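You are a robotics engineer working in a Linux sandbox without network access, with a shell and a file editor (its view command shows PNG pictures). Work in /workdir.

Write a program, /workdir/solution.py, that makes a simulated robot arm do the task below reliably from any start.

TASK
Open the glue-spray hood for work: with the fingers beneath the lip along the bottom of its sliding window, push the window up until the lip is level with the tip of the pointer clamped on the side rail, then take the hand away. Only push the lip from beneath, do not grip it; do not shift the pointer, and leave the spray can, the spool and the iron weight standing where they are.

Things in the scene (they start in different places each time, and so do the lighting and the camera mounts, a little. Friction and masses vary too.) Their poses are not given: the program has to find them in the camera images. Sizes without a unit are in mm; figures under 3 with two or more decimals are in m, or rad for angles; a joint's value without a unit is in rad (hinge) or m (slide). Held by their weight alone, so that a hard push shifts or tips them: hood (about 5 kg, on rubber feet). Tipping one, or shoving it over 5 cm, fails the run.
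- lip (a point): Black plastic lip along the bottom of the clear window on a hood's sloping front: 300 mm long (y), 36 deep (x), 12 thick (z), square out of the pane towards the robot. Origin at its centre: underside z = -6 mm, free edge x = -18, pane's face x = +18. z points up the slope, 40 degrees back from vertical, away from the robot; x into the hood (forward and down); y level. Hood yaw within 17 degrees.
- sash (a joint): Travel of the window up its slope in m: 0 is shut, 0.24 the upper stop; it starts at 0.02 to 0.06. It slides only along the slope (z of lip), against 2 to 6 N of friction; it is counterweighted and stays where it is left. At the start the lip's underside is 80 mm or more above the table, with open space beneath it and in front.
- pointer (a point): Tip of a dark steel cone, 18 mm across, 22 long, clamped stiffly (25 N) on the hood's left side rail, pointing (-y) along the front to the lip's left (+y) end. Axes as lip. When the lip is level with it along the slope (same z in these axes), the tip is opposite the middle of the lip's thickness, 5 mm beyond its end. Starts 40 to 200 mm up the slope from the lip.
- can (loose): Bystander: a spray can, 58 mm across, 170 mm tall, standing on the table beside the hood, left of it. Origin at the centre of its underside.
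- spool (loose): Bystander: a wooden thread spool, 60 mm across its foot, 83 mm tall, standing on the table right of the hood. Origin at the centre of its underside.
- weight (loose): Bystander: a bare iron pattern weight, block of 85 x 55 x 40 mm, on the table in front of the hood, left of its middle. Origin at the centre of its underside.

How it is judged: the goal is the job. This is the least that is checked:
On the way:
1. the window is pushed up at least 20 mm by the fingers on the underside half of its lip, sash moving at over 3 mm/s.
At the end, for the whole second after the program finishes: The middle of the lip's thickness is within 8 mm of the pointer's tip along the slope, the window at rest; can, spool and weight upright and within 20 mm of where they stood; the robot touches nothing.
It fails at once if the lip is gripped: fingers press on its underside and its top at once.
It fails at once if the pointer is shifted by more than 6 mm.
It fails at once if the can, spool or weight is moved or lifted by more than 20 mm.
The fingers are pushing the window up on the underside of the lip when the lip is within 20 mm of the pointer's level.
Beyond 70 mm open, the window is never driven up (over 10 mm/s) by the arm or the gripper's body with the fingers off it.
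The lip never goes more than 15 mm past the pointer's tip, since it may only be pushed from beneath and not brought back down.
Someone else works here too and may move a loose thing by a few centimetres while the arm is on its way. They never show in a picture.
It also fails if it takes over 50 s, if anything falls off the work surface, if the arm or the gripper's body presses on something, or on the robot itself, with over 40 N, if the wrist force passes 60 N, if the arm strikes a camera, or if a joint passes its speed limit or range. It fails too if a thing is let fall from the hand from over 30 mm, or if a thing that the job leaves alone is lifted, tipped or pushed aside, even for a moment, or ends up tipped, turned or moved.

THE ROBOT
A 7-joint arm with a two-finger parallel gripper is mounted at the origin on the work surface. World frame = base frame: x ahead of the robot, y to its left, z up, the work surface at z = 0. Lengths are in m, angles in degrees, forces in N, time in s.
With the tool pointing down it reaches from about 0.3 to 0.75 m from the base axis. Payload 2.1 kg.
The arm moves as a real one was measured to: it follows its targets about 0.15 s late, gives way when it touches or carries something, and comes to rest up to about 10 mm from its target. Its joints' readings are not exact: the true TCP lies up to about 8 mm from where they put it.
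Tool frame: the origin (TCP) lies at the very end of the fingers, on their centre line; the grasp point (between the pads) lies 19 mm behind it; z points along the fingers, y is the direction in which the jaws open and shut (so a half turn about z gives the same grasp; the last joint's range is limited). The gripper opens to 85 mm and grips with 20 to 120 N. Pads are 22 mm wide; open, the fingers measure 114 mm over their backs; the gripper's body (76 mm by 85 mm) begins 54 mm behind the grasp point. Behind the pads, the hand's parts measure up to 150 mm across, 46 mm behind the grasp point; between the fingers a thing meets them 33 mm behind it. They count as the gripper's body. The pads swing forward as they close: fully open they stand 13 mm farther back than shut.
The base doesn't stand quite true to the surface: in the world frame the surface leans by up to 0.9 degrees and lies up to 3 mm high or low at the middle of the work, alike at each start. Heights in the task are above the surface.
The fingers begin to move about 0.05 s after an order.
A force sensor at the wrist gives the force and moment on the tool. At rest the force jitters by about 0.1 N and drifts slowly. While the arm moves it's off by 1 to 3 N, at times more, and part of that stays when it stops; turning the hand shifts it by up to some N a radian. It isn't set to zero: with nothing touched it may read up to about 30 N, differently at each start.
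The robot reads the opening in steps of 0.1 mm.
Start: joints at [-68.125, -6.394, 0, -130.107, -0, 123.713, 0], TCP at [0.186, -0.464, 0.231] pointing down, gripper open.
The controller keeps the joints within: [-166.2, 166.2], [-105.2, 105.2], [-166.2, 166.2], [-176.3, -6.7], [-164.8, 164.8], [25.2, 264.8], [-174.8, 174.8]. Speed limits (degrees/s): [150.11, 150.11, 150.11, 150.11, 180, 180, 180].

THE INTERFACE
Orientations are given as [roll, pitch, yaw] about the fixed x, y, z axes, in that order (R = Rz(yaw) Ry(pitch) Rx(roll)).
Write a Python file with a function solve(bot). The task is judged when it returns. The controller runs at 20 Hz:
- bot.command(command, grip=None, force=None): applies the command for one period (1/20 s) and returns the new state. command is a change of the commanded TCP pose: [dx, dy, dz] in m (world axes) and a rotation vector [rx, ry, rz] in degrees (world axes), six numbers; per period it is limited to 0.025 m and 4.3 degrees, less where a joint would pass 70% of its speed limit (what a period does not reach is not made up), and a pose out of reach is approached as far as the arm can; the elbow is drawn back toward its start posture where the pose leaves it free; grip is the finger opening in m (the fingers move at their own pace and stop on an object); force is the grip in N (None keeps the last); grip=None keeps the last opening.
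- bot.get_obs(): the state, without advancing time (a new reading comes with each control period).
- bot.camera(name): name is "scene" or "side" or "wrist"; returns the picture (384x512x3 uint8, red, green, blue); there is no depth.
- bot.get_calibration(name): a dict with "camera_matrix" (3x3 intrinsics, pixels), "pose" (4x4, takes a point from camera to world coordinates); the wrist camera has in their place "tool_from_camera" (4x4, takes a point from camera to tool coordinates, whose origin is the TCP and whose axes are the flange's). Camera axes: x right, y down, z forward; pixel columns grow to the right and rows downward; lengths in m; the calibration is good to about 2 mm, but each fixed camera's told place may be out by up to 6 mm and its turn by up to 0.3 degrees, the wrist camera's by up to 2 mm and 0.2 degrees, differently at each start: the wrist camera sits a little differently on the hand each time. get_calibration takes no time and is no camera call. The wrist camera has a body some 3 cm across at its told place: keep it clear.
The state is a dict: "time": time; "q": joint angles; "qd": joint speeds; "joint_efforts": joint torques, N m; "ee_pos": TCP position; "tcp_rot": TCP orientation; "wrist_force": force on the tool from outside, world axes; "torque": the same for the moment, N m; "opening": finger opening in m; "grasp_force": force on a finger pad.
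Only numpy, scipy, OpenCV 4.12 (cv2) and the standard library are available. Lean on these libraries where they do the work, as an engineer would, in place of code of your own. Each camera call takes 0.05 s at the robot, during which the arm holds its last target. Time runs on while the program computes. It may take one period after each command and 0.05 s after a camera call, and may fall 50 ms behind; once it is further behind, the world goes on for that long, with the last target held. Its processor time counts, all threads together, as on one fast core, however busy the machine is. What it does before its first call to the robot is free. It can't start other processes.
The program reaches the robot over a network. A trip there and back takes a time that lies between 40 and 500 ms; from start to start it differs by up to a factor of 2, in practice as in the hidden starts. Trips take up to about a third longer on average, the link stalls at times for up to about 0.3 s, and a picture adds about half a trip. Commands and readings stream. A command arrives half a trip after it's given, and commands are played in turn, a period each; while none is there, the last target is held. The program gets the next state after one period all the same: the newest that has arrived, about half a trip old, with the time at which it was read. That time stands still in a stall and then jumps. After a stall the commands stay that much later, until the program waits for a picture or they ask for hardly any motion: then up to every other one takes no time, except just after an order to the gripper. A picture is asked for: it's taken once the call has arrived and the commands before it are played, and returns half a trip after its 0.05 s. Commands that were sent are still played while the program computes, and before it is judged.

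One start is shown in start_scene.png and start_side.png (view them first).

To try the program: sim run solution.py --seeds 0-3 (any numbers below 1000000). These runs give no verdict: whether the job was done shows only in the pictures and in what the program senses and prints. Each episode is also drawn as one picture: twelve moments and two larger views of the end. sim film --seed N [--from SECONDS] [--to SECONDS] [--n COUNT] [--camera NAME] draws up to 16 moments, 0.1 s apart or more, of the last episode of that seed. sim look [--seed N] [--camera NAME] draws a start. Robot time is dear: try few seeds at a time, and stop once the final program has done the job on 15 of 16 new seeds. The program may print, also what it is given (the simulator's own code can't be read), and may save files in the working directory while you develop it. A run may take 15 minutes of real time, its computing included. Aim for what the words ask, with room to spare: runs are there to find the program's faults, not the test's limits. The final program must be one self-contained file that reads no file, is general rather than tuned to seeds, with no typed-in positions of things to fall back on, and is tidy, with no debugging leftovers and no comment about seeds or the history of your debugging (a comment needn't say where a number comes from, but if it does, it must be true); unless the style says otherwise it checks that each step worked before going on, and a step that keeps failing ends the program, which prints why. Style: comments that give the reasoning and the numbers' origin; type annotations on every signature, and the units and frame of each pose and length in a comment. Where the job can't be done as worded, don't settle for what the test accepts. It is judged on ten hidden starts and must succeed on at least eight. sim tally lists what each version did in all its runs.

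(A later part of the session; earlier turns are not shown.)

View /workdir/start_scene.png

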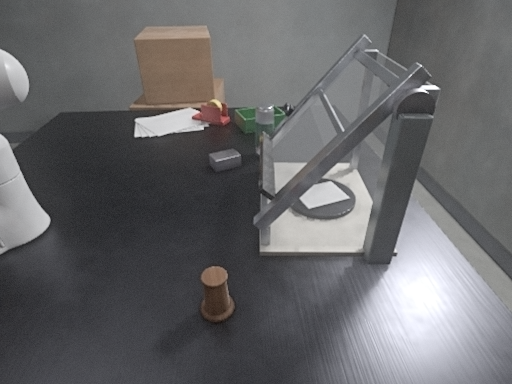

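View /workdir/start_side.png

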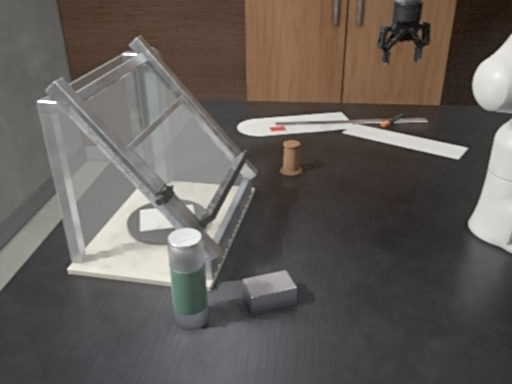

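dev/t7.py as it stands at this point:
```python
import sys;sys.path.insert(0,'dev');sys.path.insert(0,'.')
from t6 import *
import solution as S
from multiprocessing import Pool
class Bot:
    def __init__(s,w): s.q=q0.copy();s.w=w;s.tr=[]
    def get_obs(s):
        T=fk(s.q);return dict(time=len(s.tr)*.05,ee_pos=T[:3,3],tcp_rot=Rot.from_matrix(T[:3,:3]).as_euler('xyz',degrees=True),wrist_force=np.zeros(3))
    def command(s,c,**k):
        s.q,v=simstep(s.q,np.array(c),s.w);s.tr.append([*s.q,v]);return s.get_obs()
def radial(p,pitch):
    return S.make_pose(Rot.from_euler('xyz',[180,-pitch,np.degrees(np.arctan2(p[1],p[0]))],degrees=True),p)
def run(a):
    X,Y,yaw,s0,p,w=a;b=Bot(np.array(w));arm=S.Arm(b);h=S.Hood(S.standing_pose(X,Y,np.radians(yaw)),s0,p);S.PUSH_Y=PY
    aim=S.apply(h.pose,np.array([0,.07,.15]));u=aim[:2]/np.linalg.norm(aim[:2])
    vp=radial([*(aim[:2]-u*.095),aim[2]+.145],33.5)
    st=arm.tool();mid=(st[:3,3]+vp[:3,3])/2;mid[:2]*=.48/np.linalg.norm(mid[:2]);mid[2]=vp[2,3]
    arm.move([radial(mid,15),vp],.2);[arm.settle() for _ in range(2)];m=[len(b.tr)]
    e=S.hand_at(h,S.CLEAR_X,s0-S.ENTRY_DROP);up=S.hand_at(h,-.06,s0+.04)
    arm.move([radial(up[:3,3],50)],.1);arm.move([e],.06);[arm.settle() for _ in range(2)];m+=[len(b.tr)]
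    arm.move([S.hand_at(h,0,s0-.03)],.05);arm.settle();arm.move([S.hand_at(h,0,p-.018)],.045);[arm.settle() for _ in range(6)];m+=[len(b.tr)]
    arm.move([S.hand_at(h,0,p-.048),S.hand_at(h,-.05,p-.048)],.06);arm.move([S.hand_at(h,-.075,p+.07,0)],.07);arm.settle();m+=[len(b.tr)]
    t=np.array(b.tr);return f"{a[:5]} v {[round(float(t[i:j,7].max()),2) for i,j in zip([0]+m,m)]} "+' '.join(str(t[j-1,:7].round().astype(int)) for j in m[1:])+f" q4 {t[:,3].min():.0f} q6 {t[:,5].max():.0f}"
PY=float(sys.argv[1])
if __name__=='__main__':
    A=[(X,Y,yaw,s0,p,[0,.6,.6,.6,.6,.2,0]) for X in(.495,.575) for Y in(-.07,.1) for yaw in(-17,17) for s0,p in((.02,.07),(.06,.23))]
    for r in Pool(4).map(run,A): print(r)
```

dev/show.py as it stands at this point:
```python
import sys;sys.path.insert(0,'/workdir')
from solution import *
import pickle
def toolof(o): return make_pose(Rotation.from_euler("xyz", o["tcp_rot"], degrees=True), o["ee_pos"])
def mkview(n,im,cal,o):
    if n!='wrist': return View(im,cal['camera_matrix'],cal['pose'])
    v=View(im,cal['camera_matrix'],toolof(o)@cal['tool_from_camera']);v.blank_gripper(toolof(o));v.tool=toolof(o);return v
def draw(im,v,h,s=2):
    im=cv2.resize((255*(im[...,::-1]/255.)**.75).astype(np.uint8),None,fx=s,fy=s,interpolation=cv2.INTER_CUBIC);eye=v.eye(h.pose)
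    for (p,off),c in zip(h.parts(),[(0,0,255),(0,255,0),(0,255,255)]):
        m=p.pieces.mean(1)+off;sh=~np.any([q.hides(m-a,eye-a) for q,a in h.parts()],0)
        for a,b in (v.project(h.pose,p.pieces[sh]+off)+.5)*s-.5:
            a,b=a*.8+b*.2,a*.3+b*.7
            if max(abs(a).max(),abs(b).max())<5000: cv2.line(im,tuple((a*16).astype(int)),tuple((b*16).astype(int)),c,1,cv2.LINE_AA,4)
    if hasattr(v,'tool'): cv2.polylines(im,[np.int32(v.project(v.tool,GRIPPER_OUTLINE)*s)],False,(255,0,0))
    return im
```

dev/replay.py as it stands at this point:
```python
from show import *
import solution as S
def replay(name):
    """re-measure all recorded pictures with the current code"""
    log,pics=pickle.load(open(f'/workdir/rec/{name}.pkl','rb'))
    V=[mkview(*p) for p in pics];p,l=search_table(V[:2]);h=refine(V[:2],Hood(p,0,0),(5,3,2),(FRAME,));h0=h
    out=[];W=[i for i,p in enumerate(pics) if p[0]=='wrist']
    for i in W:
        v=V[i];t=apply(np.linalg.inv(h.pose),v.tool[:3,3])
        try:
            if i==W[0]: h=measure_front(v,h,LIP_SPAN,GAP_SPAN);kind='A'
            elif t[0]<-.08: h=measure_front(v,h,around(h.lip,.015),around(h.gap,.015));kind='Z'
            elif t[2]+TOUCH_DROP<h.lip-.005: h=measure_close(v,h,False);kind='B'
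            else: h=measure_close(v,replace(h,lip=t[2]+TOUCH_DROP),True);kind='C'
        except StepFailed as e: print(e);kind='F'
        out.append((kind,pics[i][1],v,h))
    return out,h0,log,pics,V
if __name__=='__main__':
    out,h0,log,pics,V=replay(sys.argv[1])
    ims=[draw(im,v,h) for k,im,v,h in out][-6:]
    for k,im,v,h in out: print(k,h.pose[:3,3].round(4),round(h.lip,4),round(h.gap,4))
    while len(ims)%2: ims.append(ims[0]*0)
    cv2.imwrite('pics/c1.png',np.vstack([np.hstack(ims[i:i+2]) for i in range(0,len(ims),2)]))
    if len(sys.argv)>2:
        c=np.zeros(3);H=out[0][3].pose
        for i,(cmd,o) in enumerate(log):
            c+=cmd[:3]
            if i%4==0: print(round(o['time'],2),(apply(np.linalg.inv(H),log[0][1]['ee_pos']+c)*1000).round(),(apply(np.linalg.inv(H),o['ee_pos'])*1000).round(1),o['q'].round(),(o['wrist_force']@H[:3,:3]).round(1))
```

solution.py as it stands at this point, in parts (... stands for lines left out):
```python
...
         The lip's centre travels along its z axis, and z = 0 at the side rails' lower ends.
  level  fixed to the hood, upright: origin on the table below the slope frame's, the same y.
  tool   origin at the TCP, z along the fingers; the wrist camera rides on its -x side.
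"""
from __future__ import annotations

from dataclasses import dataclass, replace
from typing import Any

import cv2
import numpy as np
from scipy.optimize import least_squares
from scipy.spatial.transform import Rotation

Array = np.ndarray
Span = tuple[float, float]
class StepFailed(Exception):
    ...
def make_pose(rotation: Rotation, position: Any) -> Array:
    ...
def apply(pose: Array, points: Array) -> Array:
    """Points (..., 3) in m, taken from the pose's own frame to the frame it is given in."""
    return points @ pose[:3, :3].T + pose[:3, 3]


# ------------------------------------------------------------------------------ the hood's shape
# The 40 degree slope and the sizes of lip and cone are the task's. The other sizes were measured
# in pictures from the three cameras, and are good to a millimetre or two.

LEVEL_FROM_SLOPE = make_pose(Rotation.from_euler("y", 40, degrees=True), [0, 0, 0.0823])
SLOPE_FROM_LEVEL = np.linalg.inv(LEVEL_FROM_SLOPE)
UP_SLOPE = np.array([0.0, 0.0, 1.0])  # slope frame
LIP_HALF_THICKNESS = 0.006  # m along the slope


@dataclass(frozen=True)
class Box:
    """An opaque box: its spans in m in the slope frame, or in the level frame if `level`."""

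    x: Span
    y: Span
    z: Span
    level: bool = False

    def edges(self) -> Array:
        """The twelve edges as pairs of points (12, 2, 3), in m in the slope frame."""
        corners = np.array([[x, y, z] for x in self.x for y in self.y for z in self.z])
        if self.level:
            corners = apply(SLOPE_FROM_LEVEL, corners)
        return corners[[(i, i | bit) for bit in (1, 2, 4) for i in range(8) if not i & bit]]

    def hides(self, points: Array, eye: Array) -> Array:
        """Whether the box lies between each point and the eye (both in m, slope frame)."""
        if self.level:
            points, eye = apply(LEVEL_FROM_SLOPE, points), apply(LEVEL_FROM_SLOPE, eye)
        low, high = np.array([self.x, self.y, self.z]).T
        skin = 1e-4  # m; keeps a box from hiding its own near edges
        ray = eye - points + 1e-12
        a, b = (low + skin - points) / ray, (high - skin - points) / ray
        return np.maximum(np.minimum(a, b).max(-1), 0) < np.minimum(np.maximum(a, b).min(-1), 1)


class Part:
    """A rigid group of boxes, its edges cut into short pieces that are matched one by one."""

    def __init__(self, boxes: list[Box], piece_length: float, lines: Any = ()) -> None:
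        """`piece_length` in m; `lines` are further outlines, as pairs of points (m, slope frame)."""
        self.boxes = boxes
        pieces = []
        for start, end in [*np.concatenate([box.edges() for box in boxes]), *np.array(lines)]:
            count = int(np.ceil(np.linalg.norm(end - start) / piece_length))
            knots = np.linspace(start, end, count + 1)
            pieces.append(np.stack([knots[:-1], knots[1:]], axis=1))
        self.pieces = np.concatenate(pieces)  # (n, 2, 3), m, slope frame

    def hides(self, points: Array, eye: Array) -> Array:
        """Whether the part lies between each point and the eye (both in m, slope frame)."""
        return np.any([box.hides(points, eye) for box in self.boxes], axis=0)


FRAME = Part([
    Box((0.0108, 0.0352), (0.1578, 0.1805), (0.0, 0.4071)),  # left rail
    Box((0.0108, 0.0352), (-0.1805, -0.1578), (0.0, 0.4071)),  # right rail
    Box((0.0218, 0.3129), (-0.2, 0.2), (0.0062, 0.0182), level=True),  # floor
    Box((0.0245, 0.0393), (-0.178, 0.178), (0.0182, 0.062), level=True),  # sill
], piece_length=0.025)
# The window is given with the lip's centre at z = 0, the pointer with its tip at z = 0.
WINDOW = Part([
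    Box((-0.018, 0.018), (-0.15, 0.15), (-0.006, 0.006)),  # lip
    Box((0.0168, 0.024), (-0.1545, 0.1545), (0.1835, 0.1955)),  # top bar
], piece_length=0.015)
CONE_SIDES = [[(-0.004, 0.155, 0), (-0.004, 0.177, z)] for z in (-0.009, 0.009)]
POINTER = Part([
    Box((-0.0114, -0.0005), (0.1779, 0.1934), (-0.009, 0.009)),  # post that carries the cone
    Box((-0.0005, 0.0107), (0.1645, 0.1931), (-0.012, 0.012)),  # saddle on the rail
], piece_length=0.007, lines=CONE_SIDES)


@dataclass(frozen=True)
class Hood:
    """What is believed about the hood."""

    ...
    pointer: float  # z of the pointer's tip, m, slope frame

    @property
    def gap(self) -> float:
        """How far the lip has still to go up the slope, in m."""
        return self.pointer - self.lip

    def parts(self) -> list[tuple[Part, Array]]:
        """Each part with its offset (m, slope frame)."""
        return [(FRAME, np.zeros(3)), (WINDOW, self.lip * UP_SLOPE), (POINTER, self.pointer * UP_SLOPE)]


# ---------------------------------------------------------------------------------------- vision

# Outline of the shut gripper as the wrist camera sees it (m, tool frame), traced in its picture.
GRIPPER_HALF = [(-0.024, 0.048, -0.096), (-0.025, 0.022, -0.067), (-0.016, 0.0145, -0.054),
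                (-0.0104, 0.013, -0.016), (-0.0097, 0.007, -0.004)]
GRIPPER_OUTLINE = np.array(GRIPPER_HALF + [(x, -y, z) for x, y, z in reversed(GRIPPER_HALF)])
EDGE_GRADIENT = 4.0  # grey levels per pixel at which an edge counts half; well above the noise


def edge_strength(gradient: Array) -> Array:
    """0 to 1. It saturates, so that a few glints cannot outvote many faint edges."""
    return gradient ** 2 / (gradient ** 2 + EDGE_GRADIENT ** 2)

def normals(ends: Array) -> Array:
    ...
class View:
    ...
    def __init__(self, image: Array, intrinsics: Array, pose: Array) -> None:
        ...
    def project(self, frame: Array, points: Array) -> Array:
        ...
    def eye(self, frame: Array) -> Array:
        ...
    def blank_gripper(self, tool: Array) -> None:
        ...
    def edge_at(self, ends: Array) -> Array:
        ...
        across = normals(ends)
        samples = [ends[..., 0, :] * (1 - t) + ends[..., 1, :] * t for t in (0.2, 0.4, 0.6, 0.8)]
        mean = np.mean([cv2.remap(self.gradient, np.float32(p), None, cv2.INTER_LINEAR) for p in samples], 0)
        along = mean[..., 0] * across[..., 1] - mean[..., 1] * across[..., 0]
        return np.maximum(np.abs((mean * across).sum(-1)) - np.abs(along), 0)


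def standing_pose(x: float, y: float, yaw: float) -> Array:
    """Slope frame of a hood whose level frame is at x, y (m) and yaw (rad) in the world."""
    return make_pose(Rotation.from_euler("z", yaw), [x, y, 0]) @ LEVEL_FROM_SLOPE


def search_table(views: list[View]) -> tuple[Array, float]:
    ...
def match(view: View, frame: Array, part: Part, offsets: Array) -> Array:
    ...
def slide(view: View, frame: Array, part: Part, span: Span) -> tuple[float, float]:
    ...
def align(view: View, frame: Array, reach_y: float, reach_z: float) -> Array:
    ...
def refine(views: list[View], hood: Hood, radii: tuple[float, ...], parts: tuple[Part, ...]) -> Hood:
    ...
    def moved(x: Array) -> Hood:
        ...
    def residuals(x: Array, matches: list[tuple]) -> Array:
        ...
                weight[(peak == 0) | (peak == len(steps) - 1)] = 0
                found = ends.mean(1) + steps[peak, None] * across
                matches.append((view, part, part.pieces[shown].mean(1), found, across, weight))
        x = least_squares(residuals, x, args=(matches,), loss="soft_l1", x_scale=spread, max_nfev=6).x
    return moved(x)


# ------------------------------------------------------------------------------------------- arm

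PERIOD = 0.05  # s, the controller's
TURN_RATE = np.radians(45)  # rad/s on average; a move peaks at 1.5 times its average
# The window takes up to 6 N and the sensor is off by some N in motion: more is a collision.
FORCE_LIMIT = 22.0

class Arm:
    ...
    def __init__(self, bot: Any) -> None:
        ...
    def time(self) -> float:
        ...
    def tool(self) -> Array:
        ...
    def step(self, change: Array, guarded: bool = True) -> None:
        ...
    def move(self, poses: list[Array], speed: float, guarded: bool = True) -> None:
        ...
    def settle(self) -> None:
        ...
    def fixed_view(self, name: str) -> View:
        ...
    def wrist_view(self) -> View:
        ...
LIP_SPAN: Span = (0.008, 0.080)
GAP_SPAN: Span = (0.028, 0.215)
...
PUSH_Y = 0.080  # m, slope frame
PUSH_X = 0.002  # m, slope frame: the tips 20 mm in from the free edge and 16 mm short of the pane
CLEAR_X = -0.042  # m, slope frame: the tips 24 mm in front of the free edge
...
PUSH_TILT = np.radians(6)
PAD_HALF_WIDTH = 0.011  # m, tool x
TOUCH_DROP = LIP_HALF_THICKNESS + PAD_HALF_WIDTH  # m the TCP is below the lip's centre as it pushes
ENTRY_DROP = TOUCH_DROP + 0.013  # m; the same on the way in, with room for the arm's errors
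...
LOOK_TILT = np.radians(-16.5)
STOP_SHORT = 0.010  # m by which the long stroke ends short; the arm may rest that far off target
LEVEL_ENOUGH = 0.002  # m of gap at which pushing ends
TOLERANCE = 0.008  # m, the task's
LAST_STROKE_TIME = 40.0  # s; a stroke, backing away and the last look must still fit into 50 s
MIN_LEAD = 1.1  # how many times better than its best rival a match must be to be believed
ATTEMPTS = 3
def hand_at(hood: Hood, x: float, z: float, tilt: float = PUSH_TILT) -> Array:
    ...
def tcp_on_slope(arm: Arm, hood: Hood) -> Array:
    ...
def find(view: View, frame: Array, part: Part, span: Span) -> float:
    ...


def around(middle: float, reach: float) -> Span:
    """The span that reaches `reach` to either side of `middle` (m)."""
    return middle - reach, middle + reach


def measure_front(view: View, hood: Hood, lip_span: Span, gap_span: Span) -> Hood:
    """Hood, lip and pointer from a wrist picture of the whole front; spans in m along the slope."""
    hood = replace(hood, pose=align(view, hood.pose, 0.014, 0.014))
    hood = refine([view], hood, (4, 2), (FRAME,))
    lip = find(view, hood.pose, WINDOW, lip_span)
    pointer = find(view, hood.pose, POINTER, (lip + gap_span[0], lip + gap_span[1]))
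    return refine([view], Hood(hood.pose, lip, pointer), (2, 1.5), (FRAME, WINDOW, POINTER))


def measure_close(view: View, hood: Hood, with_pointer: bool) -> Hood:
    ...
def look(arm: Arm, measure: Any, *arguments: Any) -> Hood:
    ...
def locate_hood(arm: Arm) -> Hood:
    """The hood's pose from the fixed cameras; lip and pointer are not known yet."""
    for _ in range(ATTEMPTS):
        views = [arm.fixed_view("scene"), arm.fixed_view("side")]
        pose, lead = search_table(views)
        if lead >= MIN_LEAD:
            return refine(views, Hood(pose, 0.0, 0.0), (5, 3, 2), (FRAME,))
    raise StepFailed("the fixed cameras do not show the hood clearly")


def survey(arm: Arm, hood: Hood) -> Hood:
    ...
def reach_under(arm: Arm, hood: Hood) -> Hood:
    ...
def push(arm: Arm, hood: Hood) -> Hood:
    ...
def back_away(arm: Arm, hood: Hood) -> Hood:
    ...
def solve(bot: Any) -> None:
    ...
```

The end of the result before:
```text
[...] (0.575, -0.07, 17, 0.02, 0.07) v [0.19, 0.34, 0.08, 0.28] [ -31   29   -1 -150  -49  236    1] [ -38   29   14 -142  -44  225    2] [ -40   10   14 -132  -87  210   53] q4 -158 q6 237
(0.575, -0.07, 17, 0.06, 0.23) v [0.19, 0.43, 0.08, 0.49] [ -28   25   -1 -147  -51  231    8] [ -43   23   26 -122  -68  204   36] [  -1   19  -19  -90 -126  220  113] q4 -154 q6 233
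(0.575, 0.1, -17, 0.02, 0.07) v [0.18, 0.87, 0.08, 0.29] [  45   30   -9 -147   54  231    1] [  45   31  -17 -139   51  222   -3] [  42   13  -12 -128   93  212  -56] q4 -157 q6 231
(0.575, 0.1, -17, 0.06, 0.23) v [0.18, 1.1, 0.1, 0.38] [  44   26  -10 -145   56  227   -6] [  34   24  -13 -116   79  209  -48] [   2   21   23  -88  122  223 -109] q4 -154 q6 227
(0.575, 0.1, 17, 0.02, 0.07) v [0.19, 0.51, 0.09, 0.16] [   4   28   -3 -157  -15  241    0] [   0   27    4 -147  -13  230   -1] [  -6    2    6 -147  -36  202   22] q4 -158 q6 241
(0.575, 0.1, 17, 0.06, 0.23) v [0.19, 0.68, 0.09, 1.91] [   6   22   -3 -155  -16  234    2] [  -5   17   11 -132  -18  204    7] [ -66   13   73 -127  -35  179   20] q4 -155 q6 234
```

```bash
cd /workdir; python3 - <<'E'
s=open('dev/t7.py').read()
s=s.replace("vp=radial([*(aim[:2]-u*.095),aim[2]+.145],33.5)","vp=radial([*(u*.53),.34],35)")
s=s.replace("arm.move([radial(up[:3,3],50)],.1);arm.move([e],.06)","u=e[:2,3]/np.linalg.norm(e[:2,3]);arm.move([radial([*(u*.50),.24],52),e],.07)")
s=s.replace("S.hand_at(h,-.075,p+.07,0)","S.hand_at(h,-.07,p+.0)")
s=s.replace("[0,.6,.6,.6,.6,.2,0]) for X in(.495,.575) for Y in(-.07,.1) for yaw in(-17,17) for s0,p in((.02,.07),(.06,.23))]","w) for X in(.495,.575) for Y in(-.07,.1) for yaw in(-17,0,17) for s0,p,w in((.02,.07,[0,.6,.6,.6,.6,.2,0]),(.06,.24,[0,.6,.47,2.7,.8,-.16,0]))]")
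open('dev/t7.py','w').write(s)
E
OMP_NUM_THREADS=1 python3 dev/t7.py .08
```

```text
(0.495, -0.07, -17, 0.02, 0.07) v [0.2, 0.31, 0.08, 0.16] [  25   27   -2 -164   36  244    8] [  26   24  -10 -156   31  233    4] [  31    8   -8 -164   43  229   -6] q4 -172 q6 245
(0.495, -0.07, -17, 0.06, 0.24) v [0.2, 0.33, 0.09, 0.27] [  16   20    5 -162   38  239    0] [  20   11   -9 -138   50  210  -28] [  22    0   -5 -137   75  209  -52] q4 -172 q6 239
(0.495, -0.07, 0, 0.02, 0.07) v [0.2, 0.33, 0.09, 0.21] [   6   27   -3 -171    2  254    3] [   3   22   -1 -162    2  240    1] [   4    3   -1 -173    3  233    0] q4 -174 q6 254
(0.495, -0.07, 0, 0.06, 0.24) v [0.2, 0.34, 0.1, 0.13] [   7   18   -5 -171    2  244    2] [   3    5   -1 -148    3  209   -2] [   2  -10    2 -155    7  200   -4] q4 -173 q6 245
(0.495, -0.07, 17, 0.02, 0.07) v [0.2, 0.32, 0.09, 0.2] [ -17   27   -6 -171  -35  252  -10] [ -22   22    7 -164  -29  239   -6] [ -28    4    5 -172  -42  233    3] q4 -175 q6 253
(0.495, -0.07, 17, 0.06, 0.24) v [0.2, 0.35, 0.1, 0.25] [  -3   19  -18 -170  -37  246    0] [ -11    4    0 -148  -45  213   24] [ -13   -8   -4 -148  -71  209   47] q4 -174 q6 247
(0.495, 0.1, -17, 0.02, 0.07) v [0.21, 0.43, 0.07, 0.14] [  51   31    1 -143   73  235   -7] [  52   30   -9 -138   69  227  -12] [  54   19   -5 -141   81  229  -23] q4 -172 q6 237
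(0.495, 0.1, -17, 0.06, 0.24) v [0.21, 0.51, 0.08, 0.16] [  34   28   15 -141   72  238  -16] [   9   24   27 -117   82  228  -55] [   8   14   31 -118   94  229  -64] q4 -172 q6 239
(0.495, 0.1, 0, 0.02, 0.07) v [0.21, 0.31, 0.08, 0.15] [  46   27   -2 -161   41  241    7] [  47   25  -11 -153   36  232    3] [  53   10  -10 -161   48  228   -7] q4 -172 q6 242
(0.495, 0.1, 0, 0.06, 0.24) v [0.21, 0.33, 0.09, 0.26] [  36   21    6 -159   42  237   -2] [  41   13   -9 -134   57  210  -32] [  42    2   -5 -134   80  210  -55] q4 -172 q6 238
(0.495, 0.1, 17, 0.02, 0.07) v [0.22, 0.34, 0.09, 0.2] [  29   27   -4 -170    7  253    4] [  26   22   -2 -161    6  239    2] [  27    4   -2 -172    9  232   -1] q4 -174 q6 253
(0.495, 0.1, 17, 0.06, 0.24) v [0.22, 0.34, 0.1, 0.13] [  29   18   -4 -169    7  243    2] [  26    6   -2 -146   10  209   -5] [  22   -9    4 -152   21  201  -14] q4 -172 q6 244
(0.575, -0.07, -17, 0.02, 0.07) v [0.2, 0.31, 0.08, 0.12] [  23   29   -4 -151   35  235    2] [  25   29  -12 -142   32  225    0] [  31   16  -13 -150   41  222   -9] q4 -172 q6 236
(0.575, -0.07, -17, 0.06, 0.24) v [0.2, 0.33, 0.09, 0.26] [  16   24    1 -148   38  231   -6] [  45   25  -41 -126   31  198   -3] [  76   21  -71 -132   37  192   -7] q4 -172 q6 231
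(0.575, -0.07, 0, 0.02, 0.07) v [0.2, 0.34, 0.09, 0.15] [   5   27   -3 -159    1  243    2] [   3   26   -1 -149    2  231    0] [   3   10   -1 -160    2  226    0] q4 -172 q6 243
(0.575, -0.07, 0, 0.06, 0.24) v [0.2, 0.34, 0.09, 0.11] [   6   21   -4 -158    1  235    2] [   4   15   -2 -133    2  204   -1] [   5    2   -2 -140    7  198   -5] q4 -172 q6 235
(0.575, -0.07, 17, 0.02, 0.07) v [0.2, 0.33, 0.08, 0.14] [ -14   27   -4 -159  -34  242   -2] [ -21   26    9 -150  -29  231   -2] [ -26   11    9 -159  -39  227    6] q4 -172 q6 244
(0.575, -0.07, 17, 0.06, 0.24) v [0.2, 0.38, 0.09, 0.31] [  -3   22  -14 -157  -36  237    6] [ -25   15   17 -132  -46  206   25] [ -28    4   14 -131  -75  206   54] q4 -172 q6 238
(0.575, 0.1, -17, 0.02, 0.07) v [0.21, 0.32, 0.07, 0.14] [  46   35   -2 -132   70  229  -14] [  45   36   -9 -123   70  222  -21] [  47   26   -5 -128   80  224  -31] q4 -172 q6 230
(0.575, 0.1, -17, 0.06, 0.24) v [0.21, 0.35, 0.09, 0.14] [  31   33   11 -128   71  233  -25] [ -3  40  41 -95  80 234 -71] [ -7  33  49 -99  86 238 -75] q4 -171 q6 238
(0.575, 0.1, 0, 0.02, 0.07) v [0.21, 0.32, 0.08, 0.12] [  40   29   -5 -151   35  234    2] [  42   30  -12 -141   31  224    0] [  47   16  -13 -149   41  222   -9] q4 -172 q6 235
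(0.575, 0.1, 0, 0.06, 0.24) v [0.21, 0.33, 0.09, 0.23] [  33   25    1 -148   37  230   -6] [  61   25  -42 -125   28  198   -1] [  91   21  -70 -132   33  192   -4] q4 -171 q6 230
(0.575, 0.1, 17, 0.02, 0.07) v [0.22, 0.33, 0.09, 0.15] [  22   27   -4 -159    1  242    2] [  19   26   -1 -149    1  231    0] [  19   11   -1 -159    2  226    0] q4 -172 q6 242
(0.575, 0.1, 17, 0.06, 0.24) v [0.22, 0.34, 0.09, 0.11] [  23   21   -5 -157    0  234    2] [  20   16   -2 -132    2  203    0] [  21    2   -2 -139    5  198   -4] q4 -172 q6 235
```

```bash
cd /workdir; python3 - <<'E'
s=open('solution.py').read()
s=s.replace('''CONE_SIDES = [[(-0.004, 0.155, 0), (-0.004, 0.177, z)] for z in (-0.009, 0.009)]
''','''CONE_SIDES = [[(-0.004, 0.155, 0), (-0.004, 0.177, z)] for z in (-0.009, 0.009)]
KNOB_SIDES = [[(0.0, 0.196, z), (0.0, 0.209, z)] for z in (-0.007, 0.007)]
''').replace("lines=CONE_SIDES)","lines=CONE_SIDES + KNOB_SIDES)")
s=s.replace('''    def parts(self) -> list[tuple[Part, Array]]:
        """Each part with its offset (m, slope frame)."""
        return [(FRAME, np.zeros(3)), (WINDOW, self.lip * UP_SLOPE), (POINTER, self.pointer * UP_SLOPE)]
''','''    def offset(self, part: Part) -> Array:
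        """How far the part is moved from where its boxes are given (m, slope frame)."""
        return {FRAME: 0.0, WINDOW: self.lip, POINTER: self.pointer}[part] * UP_SLOPE

    def shown(self, parts: Parts, eye: Array) -> dict[Part, Array]:
        """The pieces of each part that none of the parts hides from the eye (m, slope frame)."""
        shown = {}
        for part in parts:
            middles = part.pieces.mean(1) + self.offset(part)
            hidden = [other.hides(middles - self.offset(other), eye - self.offset(other)) for other in parts]
            shown[part] = part.pieces[~np.any(hidden, axis=0)]
        return shown

    def outline(self, parts: Parts, eye: Array) -> Array:
        """The same pieces, moved into place and joined in one array (n, 2, 3; m, slope frame)."""
        return np.concatenate([pieces + self.offset(part) for part, pieces in self.shown(parts, eye).items()])
''')
s=s.replace("FRAME = Part([","Parts = tuple[Part, ...]\n\nFRAME = Part([",1)
s=s.replace("from typing import Any","from functools import cached_property\nfrom typing import Any, Callable")
a=s.index("def standing_pose(");b=s.index("# ------------------------------------------------------------------------------------------- arm")
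s=s[:a].rstrip()+'''

    @cached_property
    def edge_maps(self) -> list[Array]:
        """One map for each direction of edge, smeared by a few pixels for coarse searches."""
        maps = []
        for angle in np.arange(DIRECTIONS) * np.pi / DIRECTIONS:
            across = np.abs(self.gradient @ np.float32([np.cos(angle), np.sin(angle)]))
            along = np.abs(self.gradient @ np.float32([-np.sin(angle), np.cos(angle)]))
            edges = edge_strength(np.maximum(across - 2 * along, 0))
            edges = cv2.GaussianBlur(cv2.dilate(edges, np.ones((3, 3))), (0, 0), 1.5)
            # Without its local mean, clutter draws no votes merely by being full of edges.
            maps.append(edges - cv2.blur(edges, (31, 31)))
        return maps

    def votes(self, hood: Hood, parts: Parts, shifts: Array) -> Array:
        """Rough support for the parts with the hood moved by each shift (n, 3; m, world axes)."""
        pieces = hood.outline(parts, self.eye(hood.pose))
        nx, ny = normals(self.project(hood.pose, pieces)).T
        direction = np.round(np.arctan2(ny, nx) * DIRECTIONS / np.pi).astype(int) % DIRECTIONS
        camera = self.intrinsics @ np.linalg.inv(self.pose)[:3]
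        rays = np.float32(apply(camera @ hood.pose, pieces.mean(1)))[:, None] + np.float32(shifts @ camera[:, :3].T)
        pixels = rays[..., :2] / rays[..., 2:]
        return sum(cv2.remap(self.edge_maps[k], pixels[direction == k], None, cv2.INTER_NEAREST).sum(0)
                   for k in np.unique(direction))

    def support(self, hood: Hood, parts: Parts) -> float:
        """How many pieces of the parts lie right on an edge of the picture."""
        ends = self.project(hood.pose, hood.outline(parts, self.eye(hood.pose)))
        return float(edge_strength(self.edge_at(ends[None])).sum())


def shifted(hood: Hood, shift: Array) -> Hood:
    """The hood moved by `shift` (m, world axes)."""
    return replace(hood, pose=make_pose(Rotation.identity(), shift) @ hood.pose)


def search_table(views: list[View]) -> tuple[Hood, float]:
    """Try the hood's frame at every place that the arm can work at, 1 cm and 2.5 degrees apart.

    Returns the best hood, lip and pointer still unknown, and its lead over any 4 cm from it.
    """
    xs, ys = np.arange(0.40, 0.75, 0.01), np.arange(-0.25, 0.25, 0.01)  # m, world frame
    places = np.stack(np.meshgrid(xs, ys, [0.0]), -1).reshape(-1, 3)
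    middle = places.mean(0)
    hoods = [Hood(make_pose(Rotation.from_euler("z", yaw, degrees=True), middle) @ LEVEL_FROM_SLOPE, 0.0, 0.0)
             for yaw in np.arange(-20, 21, 2.5)]  # the task allows 17 degrees
    votes = np.array([sum(view.votes(hood, (FRAME,), places - middle) for view in views) for hood in hoods])
    i, j = np.unravel_index(votes.argmax(), votes.shape)
    rival = votes[:, np.linalg.norm(places - places[j], axis=1) > 0.04].max()
    return shifted(hoods[i], places[j] - middle), votes[i, j] / max(rival, 1.0)


def refine(views: list[View], hood: Hood, parts: Parts, radii: tuple[float, ...], sliding: Parts = ()) -> Hood:
    """Least-squares fit of the parts to the nearest edges, once for each search radius (pixels).

    The hood moves as a whole; only the parts named in `sliding` also move along the slope.
    """
    # Unknowns: shift (m) and turn (rad) in the slope frame, then the slides (m) of lip and pointer.
    # What a picture leaves open is held near its first value, to about the calibration's errors.
    spread = np.array([0.004] * 3 + [0.006] * 3 + [0.004] * 2)
    pivot = 0.1 * UP_SLOPE  # m, slope frame; the part of the front that the camera looks at

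    def moved(x: Array) -> Hood:
        turn = Rotation.from_rotvec(x[3:6])
        pose = hood.pose @ make_pose(turn, x[:3] + pivot - turn.apply(pivot))
        return Hood(pose, hood.lip + x[6] * (WINDOW in sliding), hood.pointer + x[7] * (POINTER in sliding))

    def residuals(x: Array, matches: list[tuple]) -> Array:
        now = moved(x)
        errors = [((view.project(now.pose, points + now.offset(part)) - found) * across).sum(1) * weight
                  for view, part, points, found, across, weight in matches]
        return np.concatenate([*errors, x / spread])

    x = np.zeros(8)
    for radius in radii:
        now, matches = moved(x), []
        steps = np.arange(-radius, radius + 0.1, 0.25)
        for view in views:
            for part, pieces in now.shown(parts, view.eye(now.pose)).items():
                ends = view.project(now.pose, pieces + now.offset(part))
                across = normals(ends)
                profile = view.edge_at(ends + steps[:, None, None, None] * across[:, None])
                peak = (profile * np.exp(-(steps[:, None] / radius) ** 2 / 2)).argmax(0)
                weight = edge_strength(profile[peak, np.arange(len(peak))])
                weight[(peak == 0) | (peak == len(steps) - 1)] = 0  # a flank, not a peak
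                found = ends.mean(1) + steps[peak, None] * across
                matches.append((view, part, pieces.mean(1), found, across, weight))
        x = least_squares(residuals, x, args=(matches,), loss="soft_l1", x_scale=spread, max_nfev=4).x
    return moved(x)


def register(view: View, hood: Hood, parts: Parts, reach: float) -> Hood:
    """Fit the parts, as one rigid body, to a wrist picture; they may be off by `reach` (m).

    The hood is full of parallel edges, and a rough match can pair the wrong ones. So the best
    few rough matches are each refined, and only then compared.
    """
    steps = np.arange(-reach, reach + 1e-6, 0.002)
    shifts = np.stack(np.meshgrid(steps, steps, steps), -1).reshape(-1, 3) @ hood.pose[:3, :3].T
    votes = view.votes(hood, parts, shifts)
    fits = []
    for _ in range(4):
        best = shifts[votes.argmax()]
        votes[np.linalg.norm(shifts - best, axis=1) < 0.007] = -np.inf
        fits.append(refine([view], shifted(hood, best), parts, (5, 3, 2)))
    return max(fits, key=lambda fit: view.support(fit, parts))


def slide(view: View, frame: Array, part: Part, span: Span) -> tuple[float, float]:
    """Slide a part over a span of z (m, slope frame); `frame` is the slope frame in the world.

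    Returns the z that fits best, and its lead over any z more than 5 mm from it.
    """
    levels = np.arange(*span, 0.0005)
    offsets = levels[:, None, None] * UP_SLOPE
    shown = ~part.hides(part.pieces.mean(1), view.eye(frame) - offsets)
    ends = view.project(frame, part.pieces + offsets[:, None])
    votes = (edge_strength(view.edge_at(ends)) * shown).sum(1)
    votes -= np.quantile(votes, 0.25)  # edges that run along the slope match at every z
    best = levels[votes.argmax()]
    return best, votes.max() / max(votes[np.abs(levels - best) > 0.005].max(), 1.0)


'''+s[b:]
s=s.replace("EDGE_GRADIENT = 4.0","DIRECTIONS = 12  # classes of edge direction in the coarse searches\nEDGE_GRADIENT = 4.0")
a=s.index("def measure_front(");b=s.index("def look(")
s=s[:a]+'''def measure_start(view: View, hood: Hood) -> Hood:
    """Hood, lip and pointer from a wrist picture of the whole front."""
    hood = register(view, hood, (FRAME,), 0.016)
    lip = find(view, hood.pose, WINDOW, LIP_SPAN)
    pointer = find(view, hood.pose, POINTER, (lip + GAP_SPAN[0], lip + GAP_SPAN[1]))
    return refine([view], Hood(hood.pose, lip, pointer), (FRAME, WINDOW, POINTER), (2, 1.5), (WINDOW, POINTER))


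def measure_entry(view: View, hood: Hood) -> Hood:
    """The hood's pose from a wrist picture at the lip, which has not moved since it was measured."""
    return register(view, hood, (FRAME, WINDOW, POINTER), 0.014)


def measure_gap(view: View, hood: Hood) -> Hood:
    """Lip against pointer, from a wrist picture that holds both."""
    hood = register(view, hood, (FRAME, POINTER), 0.008)
    pointer = find(view, hood.pose, POINTER, around(hood.pointer, 0.012))
    lip = find(view, hood.pose, WINDOW, around(hood.lip, 0.012))
    return refine([view], Hood(hood.pose, lip, pointer), (FRAME, WINDOW, POINTER), (2, 1.5), (WINDOW, POINTER))


'''+s[b:]
s=s.replace('''        pose, lead = search_table(views)''','''        hood, lead = search_table(views)''').replace("refine(views, Hood(pose, 0.0, 0.0), (5, 3, 2), (FRAME,))","refine(views, hood, (FRAME,), (5, 3, 2))")
open('solution.py','w').write(s)
s=open('dev/show.py').read()
s=s.replace('''for (p,off),c in zip(h.parts(),[(0,0,255),(0,255,0),(0,255,255)]):
        m=p.pieces.mean(1)+off;sh=~np.any([q.hides(m-a,eye-a) for q,a in h.parts()],0)
        for a,b in (v.project(h.pose,p.pieces[sh]+off)+.5)*s-.5:''','''for (p,pc),c in zip(h.shown((FRAME,WINDOW,POINTER),eye).items(),[(0,0,255),(0,255,0),(0,255,255)]):
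        for a,b in (v.project(h.pose,pc+h.offset(p))+.5)*s-.5:''')
open('dev/show.py','w').write(s)
s=open('dev/replay.py').read()
a=s.index("    V=[mkview");b=s.index("        except")
s=s[:a]+'''    V=[mkview(*p) for p in pics];h,l=search_table(V[:2]);h=refine(V[:2],h,(FRAME,),(5,3,2));h0=h
    out=[];W=[i for i,p in enumerate(pics) if p[0]=='wrist'];pushed=False
    for i in W:
        v=V[i]
        if rng is not None: h=shifted(h,rng.normal(0,.003 if not pushed else .0015,3));h=replace(h,pose=h.pose@make_pose(Rotation.from_rotvec(rng.normal(0,.003,3)),[0,0,0]))
        t=apply(np.linalg.inv(h.pose),v.tool[:3,3])
        try:
            if i==W[0]: h=measure_start(v,h);kind='A'
            elif t[0]<-.12 and not pushed: continue
            elif t[0]<-.055 and pushed: h=measure_gap(v,h);kind='Z'
            elif t[0]<-.02 or t[2]+TOUCH_DROP<h.lip-.005: h=measure_entry(v,h);kind='B'
            else: h=measure_gap(v,replace(h,lip=t[2]+TOUCH_DROP));kind='C';pushed=True
'''+s[b:]
s=s.replace("def replay(name):","def replay(name,rng=None):")
open('dev/replay.py','w').write(s)
E
cat > dev/stress.py <<'E'
from replay import *
import io,contextlib,glob,time,re
from multiprocessing import Pool
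def job(name):
    o=[];f=io.StringIO();t=time.process_time()
    with contextlib.redirect_stdout(f): out,h0,*_=replay(name)
    t=time.process_time()-t
    with contextlib.redirect_stdout(io.StringIO()): R=[replay(name,np.random.default_rng(k))[0] for k in range(N)]
    o.append(f'{name} t={t:.1f} fixed {(h0.pose[:3,3]*1000).round()} leads '+' '.join(a[0]+b for a,b in re.findall(r'lead (\w+) ([\d.]+)',f.getvalue())))
    for i,(k,im,v,h) in enumerate(out):
        tc=lambda h:(apply(np.linalg.inv(h.pose),v.tool[:3,3])-[0,0,h.lip])*1000
        Ri=[r[i] for r in R if len(r)==len(out)]
        o.append(f'  {k} {(h.pose[:3,3]*1000).round()} lip {h.lip*1000:.1f} ptr {h.pointer*1000:.1f} gap {h.gap*1000:.1f} tcp {tc(h).round(1)} sup {v.support(h,(FRAME,WINDOW,POINTER)):.0f}| {"".join(r[0] for r in Ri)} dgap {max([abs(r[3].gap-h.gap) for r in Ri] or [0])*1000:.1f} dtcp {np.max([np.abs(tc(r[3])-tc(h)) for r in Ri] or [0],0).round(1)}')
    return '\n'.join(o)
N=int(sys.argv[1])
if __name__=='__main__':
    cv2.setNumThreads(1)
    for r in Pool(4).map(job,sys.argv[2:] or [f[4:-4] for f in sorted(glob.glob('rec/*.pkl'))]): print(r)
E
OMP_NUM_THREADS=1 python3 dev/stress.py 5
```

```text
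0.40915 t=2.2 fixed [499. -59.  79.] leads l1.7 p1.54 p1.4 l5.25 p3.75 l6.99 p5.18 l1.12
  A [509. -53.  80.] lip 38.8 ptr 168.0 gap 129.2 tcp [-173.3   73.   146.6] sup 198| AAAAA dgap 0.4 dtcp [0.5 1.3 0.5]
  B [507. -47.  78.] lip 38.8 ptr 168.0 gap 129.2 tcp [-38.4  71.7 -28.2] sup 115| BBBBB dgap 0.4 dtcp [0.4 1.2 0.2]
  B [506. -49.  78.] lip 38.8 ptr 168.0 gap 129.2 tcp [  2.8  81.  -31.7] sup 69| BBBBB dgap 0.4 dtcp [0.2 0.1 0.2]
  C [509. -47.  80.] lip 147.6 ptr 167.2 gap 19.6 tcp [  3.3  80.4 -17.7] sup 63| CCCCC dgap 0.3 dtcp [0.8 0.6 0.6]
  C [509. -47.  81.] lip 167.1 ptr 166.5 gap -0.6 tcp [  3.4  80.7 -17.7] sup 79| CCCCC dgap 0.1 dtcp [0.3 0.1 0.2]
  Z [509. -53.  83.] lip 153.4 ptr 165.2 gap 11.8 tcp [-134.5   78.5   41.2] sup 129| ZFFFZ dgap 12.4 dtcp [ 4.   3.2 14. ]
0.41205 t=2.7 fixed [552.  63.  77.] leads l1.72 p1.11 p2.75 l12.51 p11.31 l9.24 p5.32 l7.71 p3.31 l1.47
  A [561.  68.  80.] lip 36.6 ptr 161.7 gap 125.1 tcp [-169.9   70.4  148.1] sup 229| AAAAA dgap 0.1 dtcp [0.2 0.3 0.1]
  B [555.  70.  75.] lip 36.6 ptr 161.7 gap 125.1 tcp [-52.7  82.3  -5.9] sup 113| BBBBB dgap 0.1 dtcp [0.2 0.2 0.2]
  B [554.  69.  74.] lip 36.6 ptr 161.7 gap 125.1 tcp [-39.3  81.4 -29. ] sup 116| BBBBB dgap 0.1 dtcp [0.2 0.  0.1]
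  B [554.  68.  74.] lip 36.6 ptr 161.7 gap 125.1 tcp [  9.5  83.4 -23.7] sup 80| BBBBF dgap 0.1 dtcp [0.5 1.9 1.9]
  C [556.  70.  75.] lip 151.9 ptr 161.4 gap 9.5 tcp [ 12.3  84.5 -15.9] sup 66| CCCCC dgap 0.0 dtcp [0.1 0.  0. ]
  C [556.  70.  75.] lip 160.2 ptr 161.5 gap 1.3 tcp [ 12.6  84.7 -15.6] sup 73| CCCCC dgap 0.0 dtcp [0. 0. 0.]
  C [556.  70.  75.] lip 162.1 ptr 161.4 gap -0.8 tcp [ 12.7  84.8 -15.5] sup 74| CCCCC dgap 0.1 dtcp [0.1 0.  0.1]
  Z [560.  70.  80.] lip 161.4 ptr 161.1 gap -0.3 tcp [-133.3   76.6   13.3] sup 168| ZZZZZ dgap 0.0 dtcp [0.  0.  0.1]
0.42517 t=2.8 fixed [520. -28.  78.] leads l1.86 p1.56 p0.0 p2.59 l9.69 p7.05 l2.36 p2.45 l1.71
  A [525. -33.  81.] lip 58.6 ptr 203.0 gap 144.4 tcp [-169.7   79.5  124.8] sup 229| AAAAA dgap 0.3 dtcp [0.3 0.5 0.1]
  B [520. -30.  77.] lip 58.6 ptr 203.0 gap 144.4 tcp [-53.5  82.9 -11.4] sup 120| BBBBB dgap 0.3 dtcp [0.3 0.2 0.2]
  B [520. -30.  76.] lip 58.6 ptr 203.0 gap 144.4 tcp [-42.8  79.1 -30.4] sup 119| BBBBB dgap 0.3 dtcp [0.1 0.  0.1]
  B [520. -30.  75.] lip 58.6 ptr 203.0 gap 144.4 tcp [-35.9  84.7 -23.5] sup 113| BBBBB dgap 0.3 dtcp [0.1 0.1 0.1]
  F [520. -30.  75.] lip 58.6 ptr 203.0 gap 144.4 tcp [  8.   81.4 -21.5] sup 80| FFBBB dgap 0.3 dtcp [4.8 7.3 4.5]
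  C [520. -31.  78.] lip 193.1 ptr 202.5 gap 9.4 tcp [ 16.2  85.8 -18.5] sup 66| CCCCC dgap 0.0 dtcp [0.1 0.1 0.1]
  C [520. -30.  78.] lip 203.5 ptr 202.3 gap -1.2 tcp [ 16.2  85.7 -18.5] sup 76| CCCCC dgap 0.1 dtcp [0.1 0.1 0.1]
  Z [521. -33.  82.] lip 205.2 ptr 204.2 gap -1.0 tcp [-104.1   80.5   17.6] sup 110| ZZZZZ dgap 0.0 dtcp [0.2 0.1 0. ]
0.42907 t=1.7 fixed [530.  88.  81.] leads l1.91 p1.74 p3.88 l8.36 p7.1 l8.03 p10.35 l2.9
  A [541.  86.  82.] lip 47.0 ptr 166.6 gap 119.6 tcp [-170.5   82.9  139.4] sup 225| AAAAA dgap 0.3 dtcp [0.4 0.6 0.1]
  B [538.  90.  82.] lip 47.0 ptr 166.6 gap 119.6 tcp [-34.3  74.1 -29.8] sup 114| BBBBB dgap 0.3 dtcp [0.1 0.1 0.1]
  B [537.  89.  82.] lip 47.0 ptr 166.6 gap 119.6 tcp [  3.5  81.8 -27.8] sup 78| FBBBB dgap 0.3 dtcp [2.3 2.  6.6]
  C [538.  90.  81.] lip 155.8 ptr 166.9 gap 11.1 tcp [  5.4  81.  -17.9] sup 73| CCCCC dgap 0.0 dtcp [0.1 0.  0.1]
  C [538.  90.  81.] lip 163.6 ptr 166.8 gap 3.3 tcp [  5.5  81.1 -17.8] sup 73| CCCCC dgap 0.1 dtcp [0.1 0.  0. ]
  Z [540.  85.  85.] lip 161.5 ptr 165.1 gap 3.7 tcp [-140.3   86.    37.6] sup 141| ZZZZZ dgap 0.0 dtcp [0.2 0.1 0.1]
0.44459 t=1.9 fixed [560.  20.  81.] leads l1.94 p1.29
  A [572.   9.  80.] lip 59.5 ptr 161.7 gap 102.2 tcp [-174.8   85.4  125. ] sup 216| AAAAA dgap 0.5 dtcp [0.5 1.2 0.5]
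  B [570.  10.  78.] lip 59.5 ptr 161.7 gap 102.2 tcp [-74.9  84.5  -6.5] sup 107| BBBBB dgap 0.5 dtcp [0.3 0.2 0.2]
  B [572.  10.  80.] lip 59.5 ptr 161.7 gap 102.2 tcp [-44.4  78.1 -33.9] sup 104| BBBBB dgap 0.5 dtcp [0.2 0.2 0.2]
  B [572.  10.  80.] lip 59.5 ptr 161.7 gap 102.2 tcp [-37.9  79.8 -17.7] sup 106| BBBBB dgap 0.5 dtcp [0.2 0.1 0.2]
  B [571.  10.  80.] lip 59.5 ptr 161.7 gap 102.2 tcp [-32.5  84.3 -22.4] sup 97| BBBBB dgap 0.5 dtcp [0.4 0.2 0.2]
```

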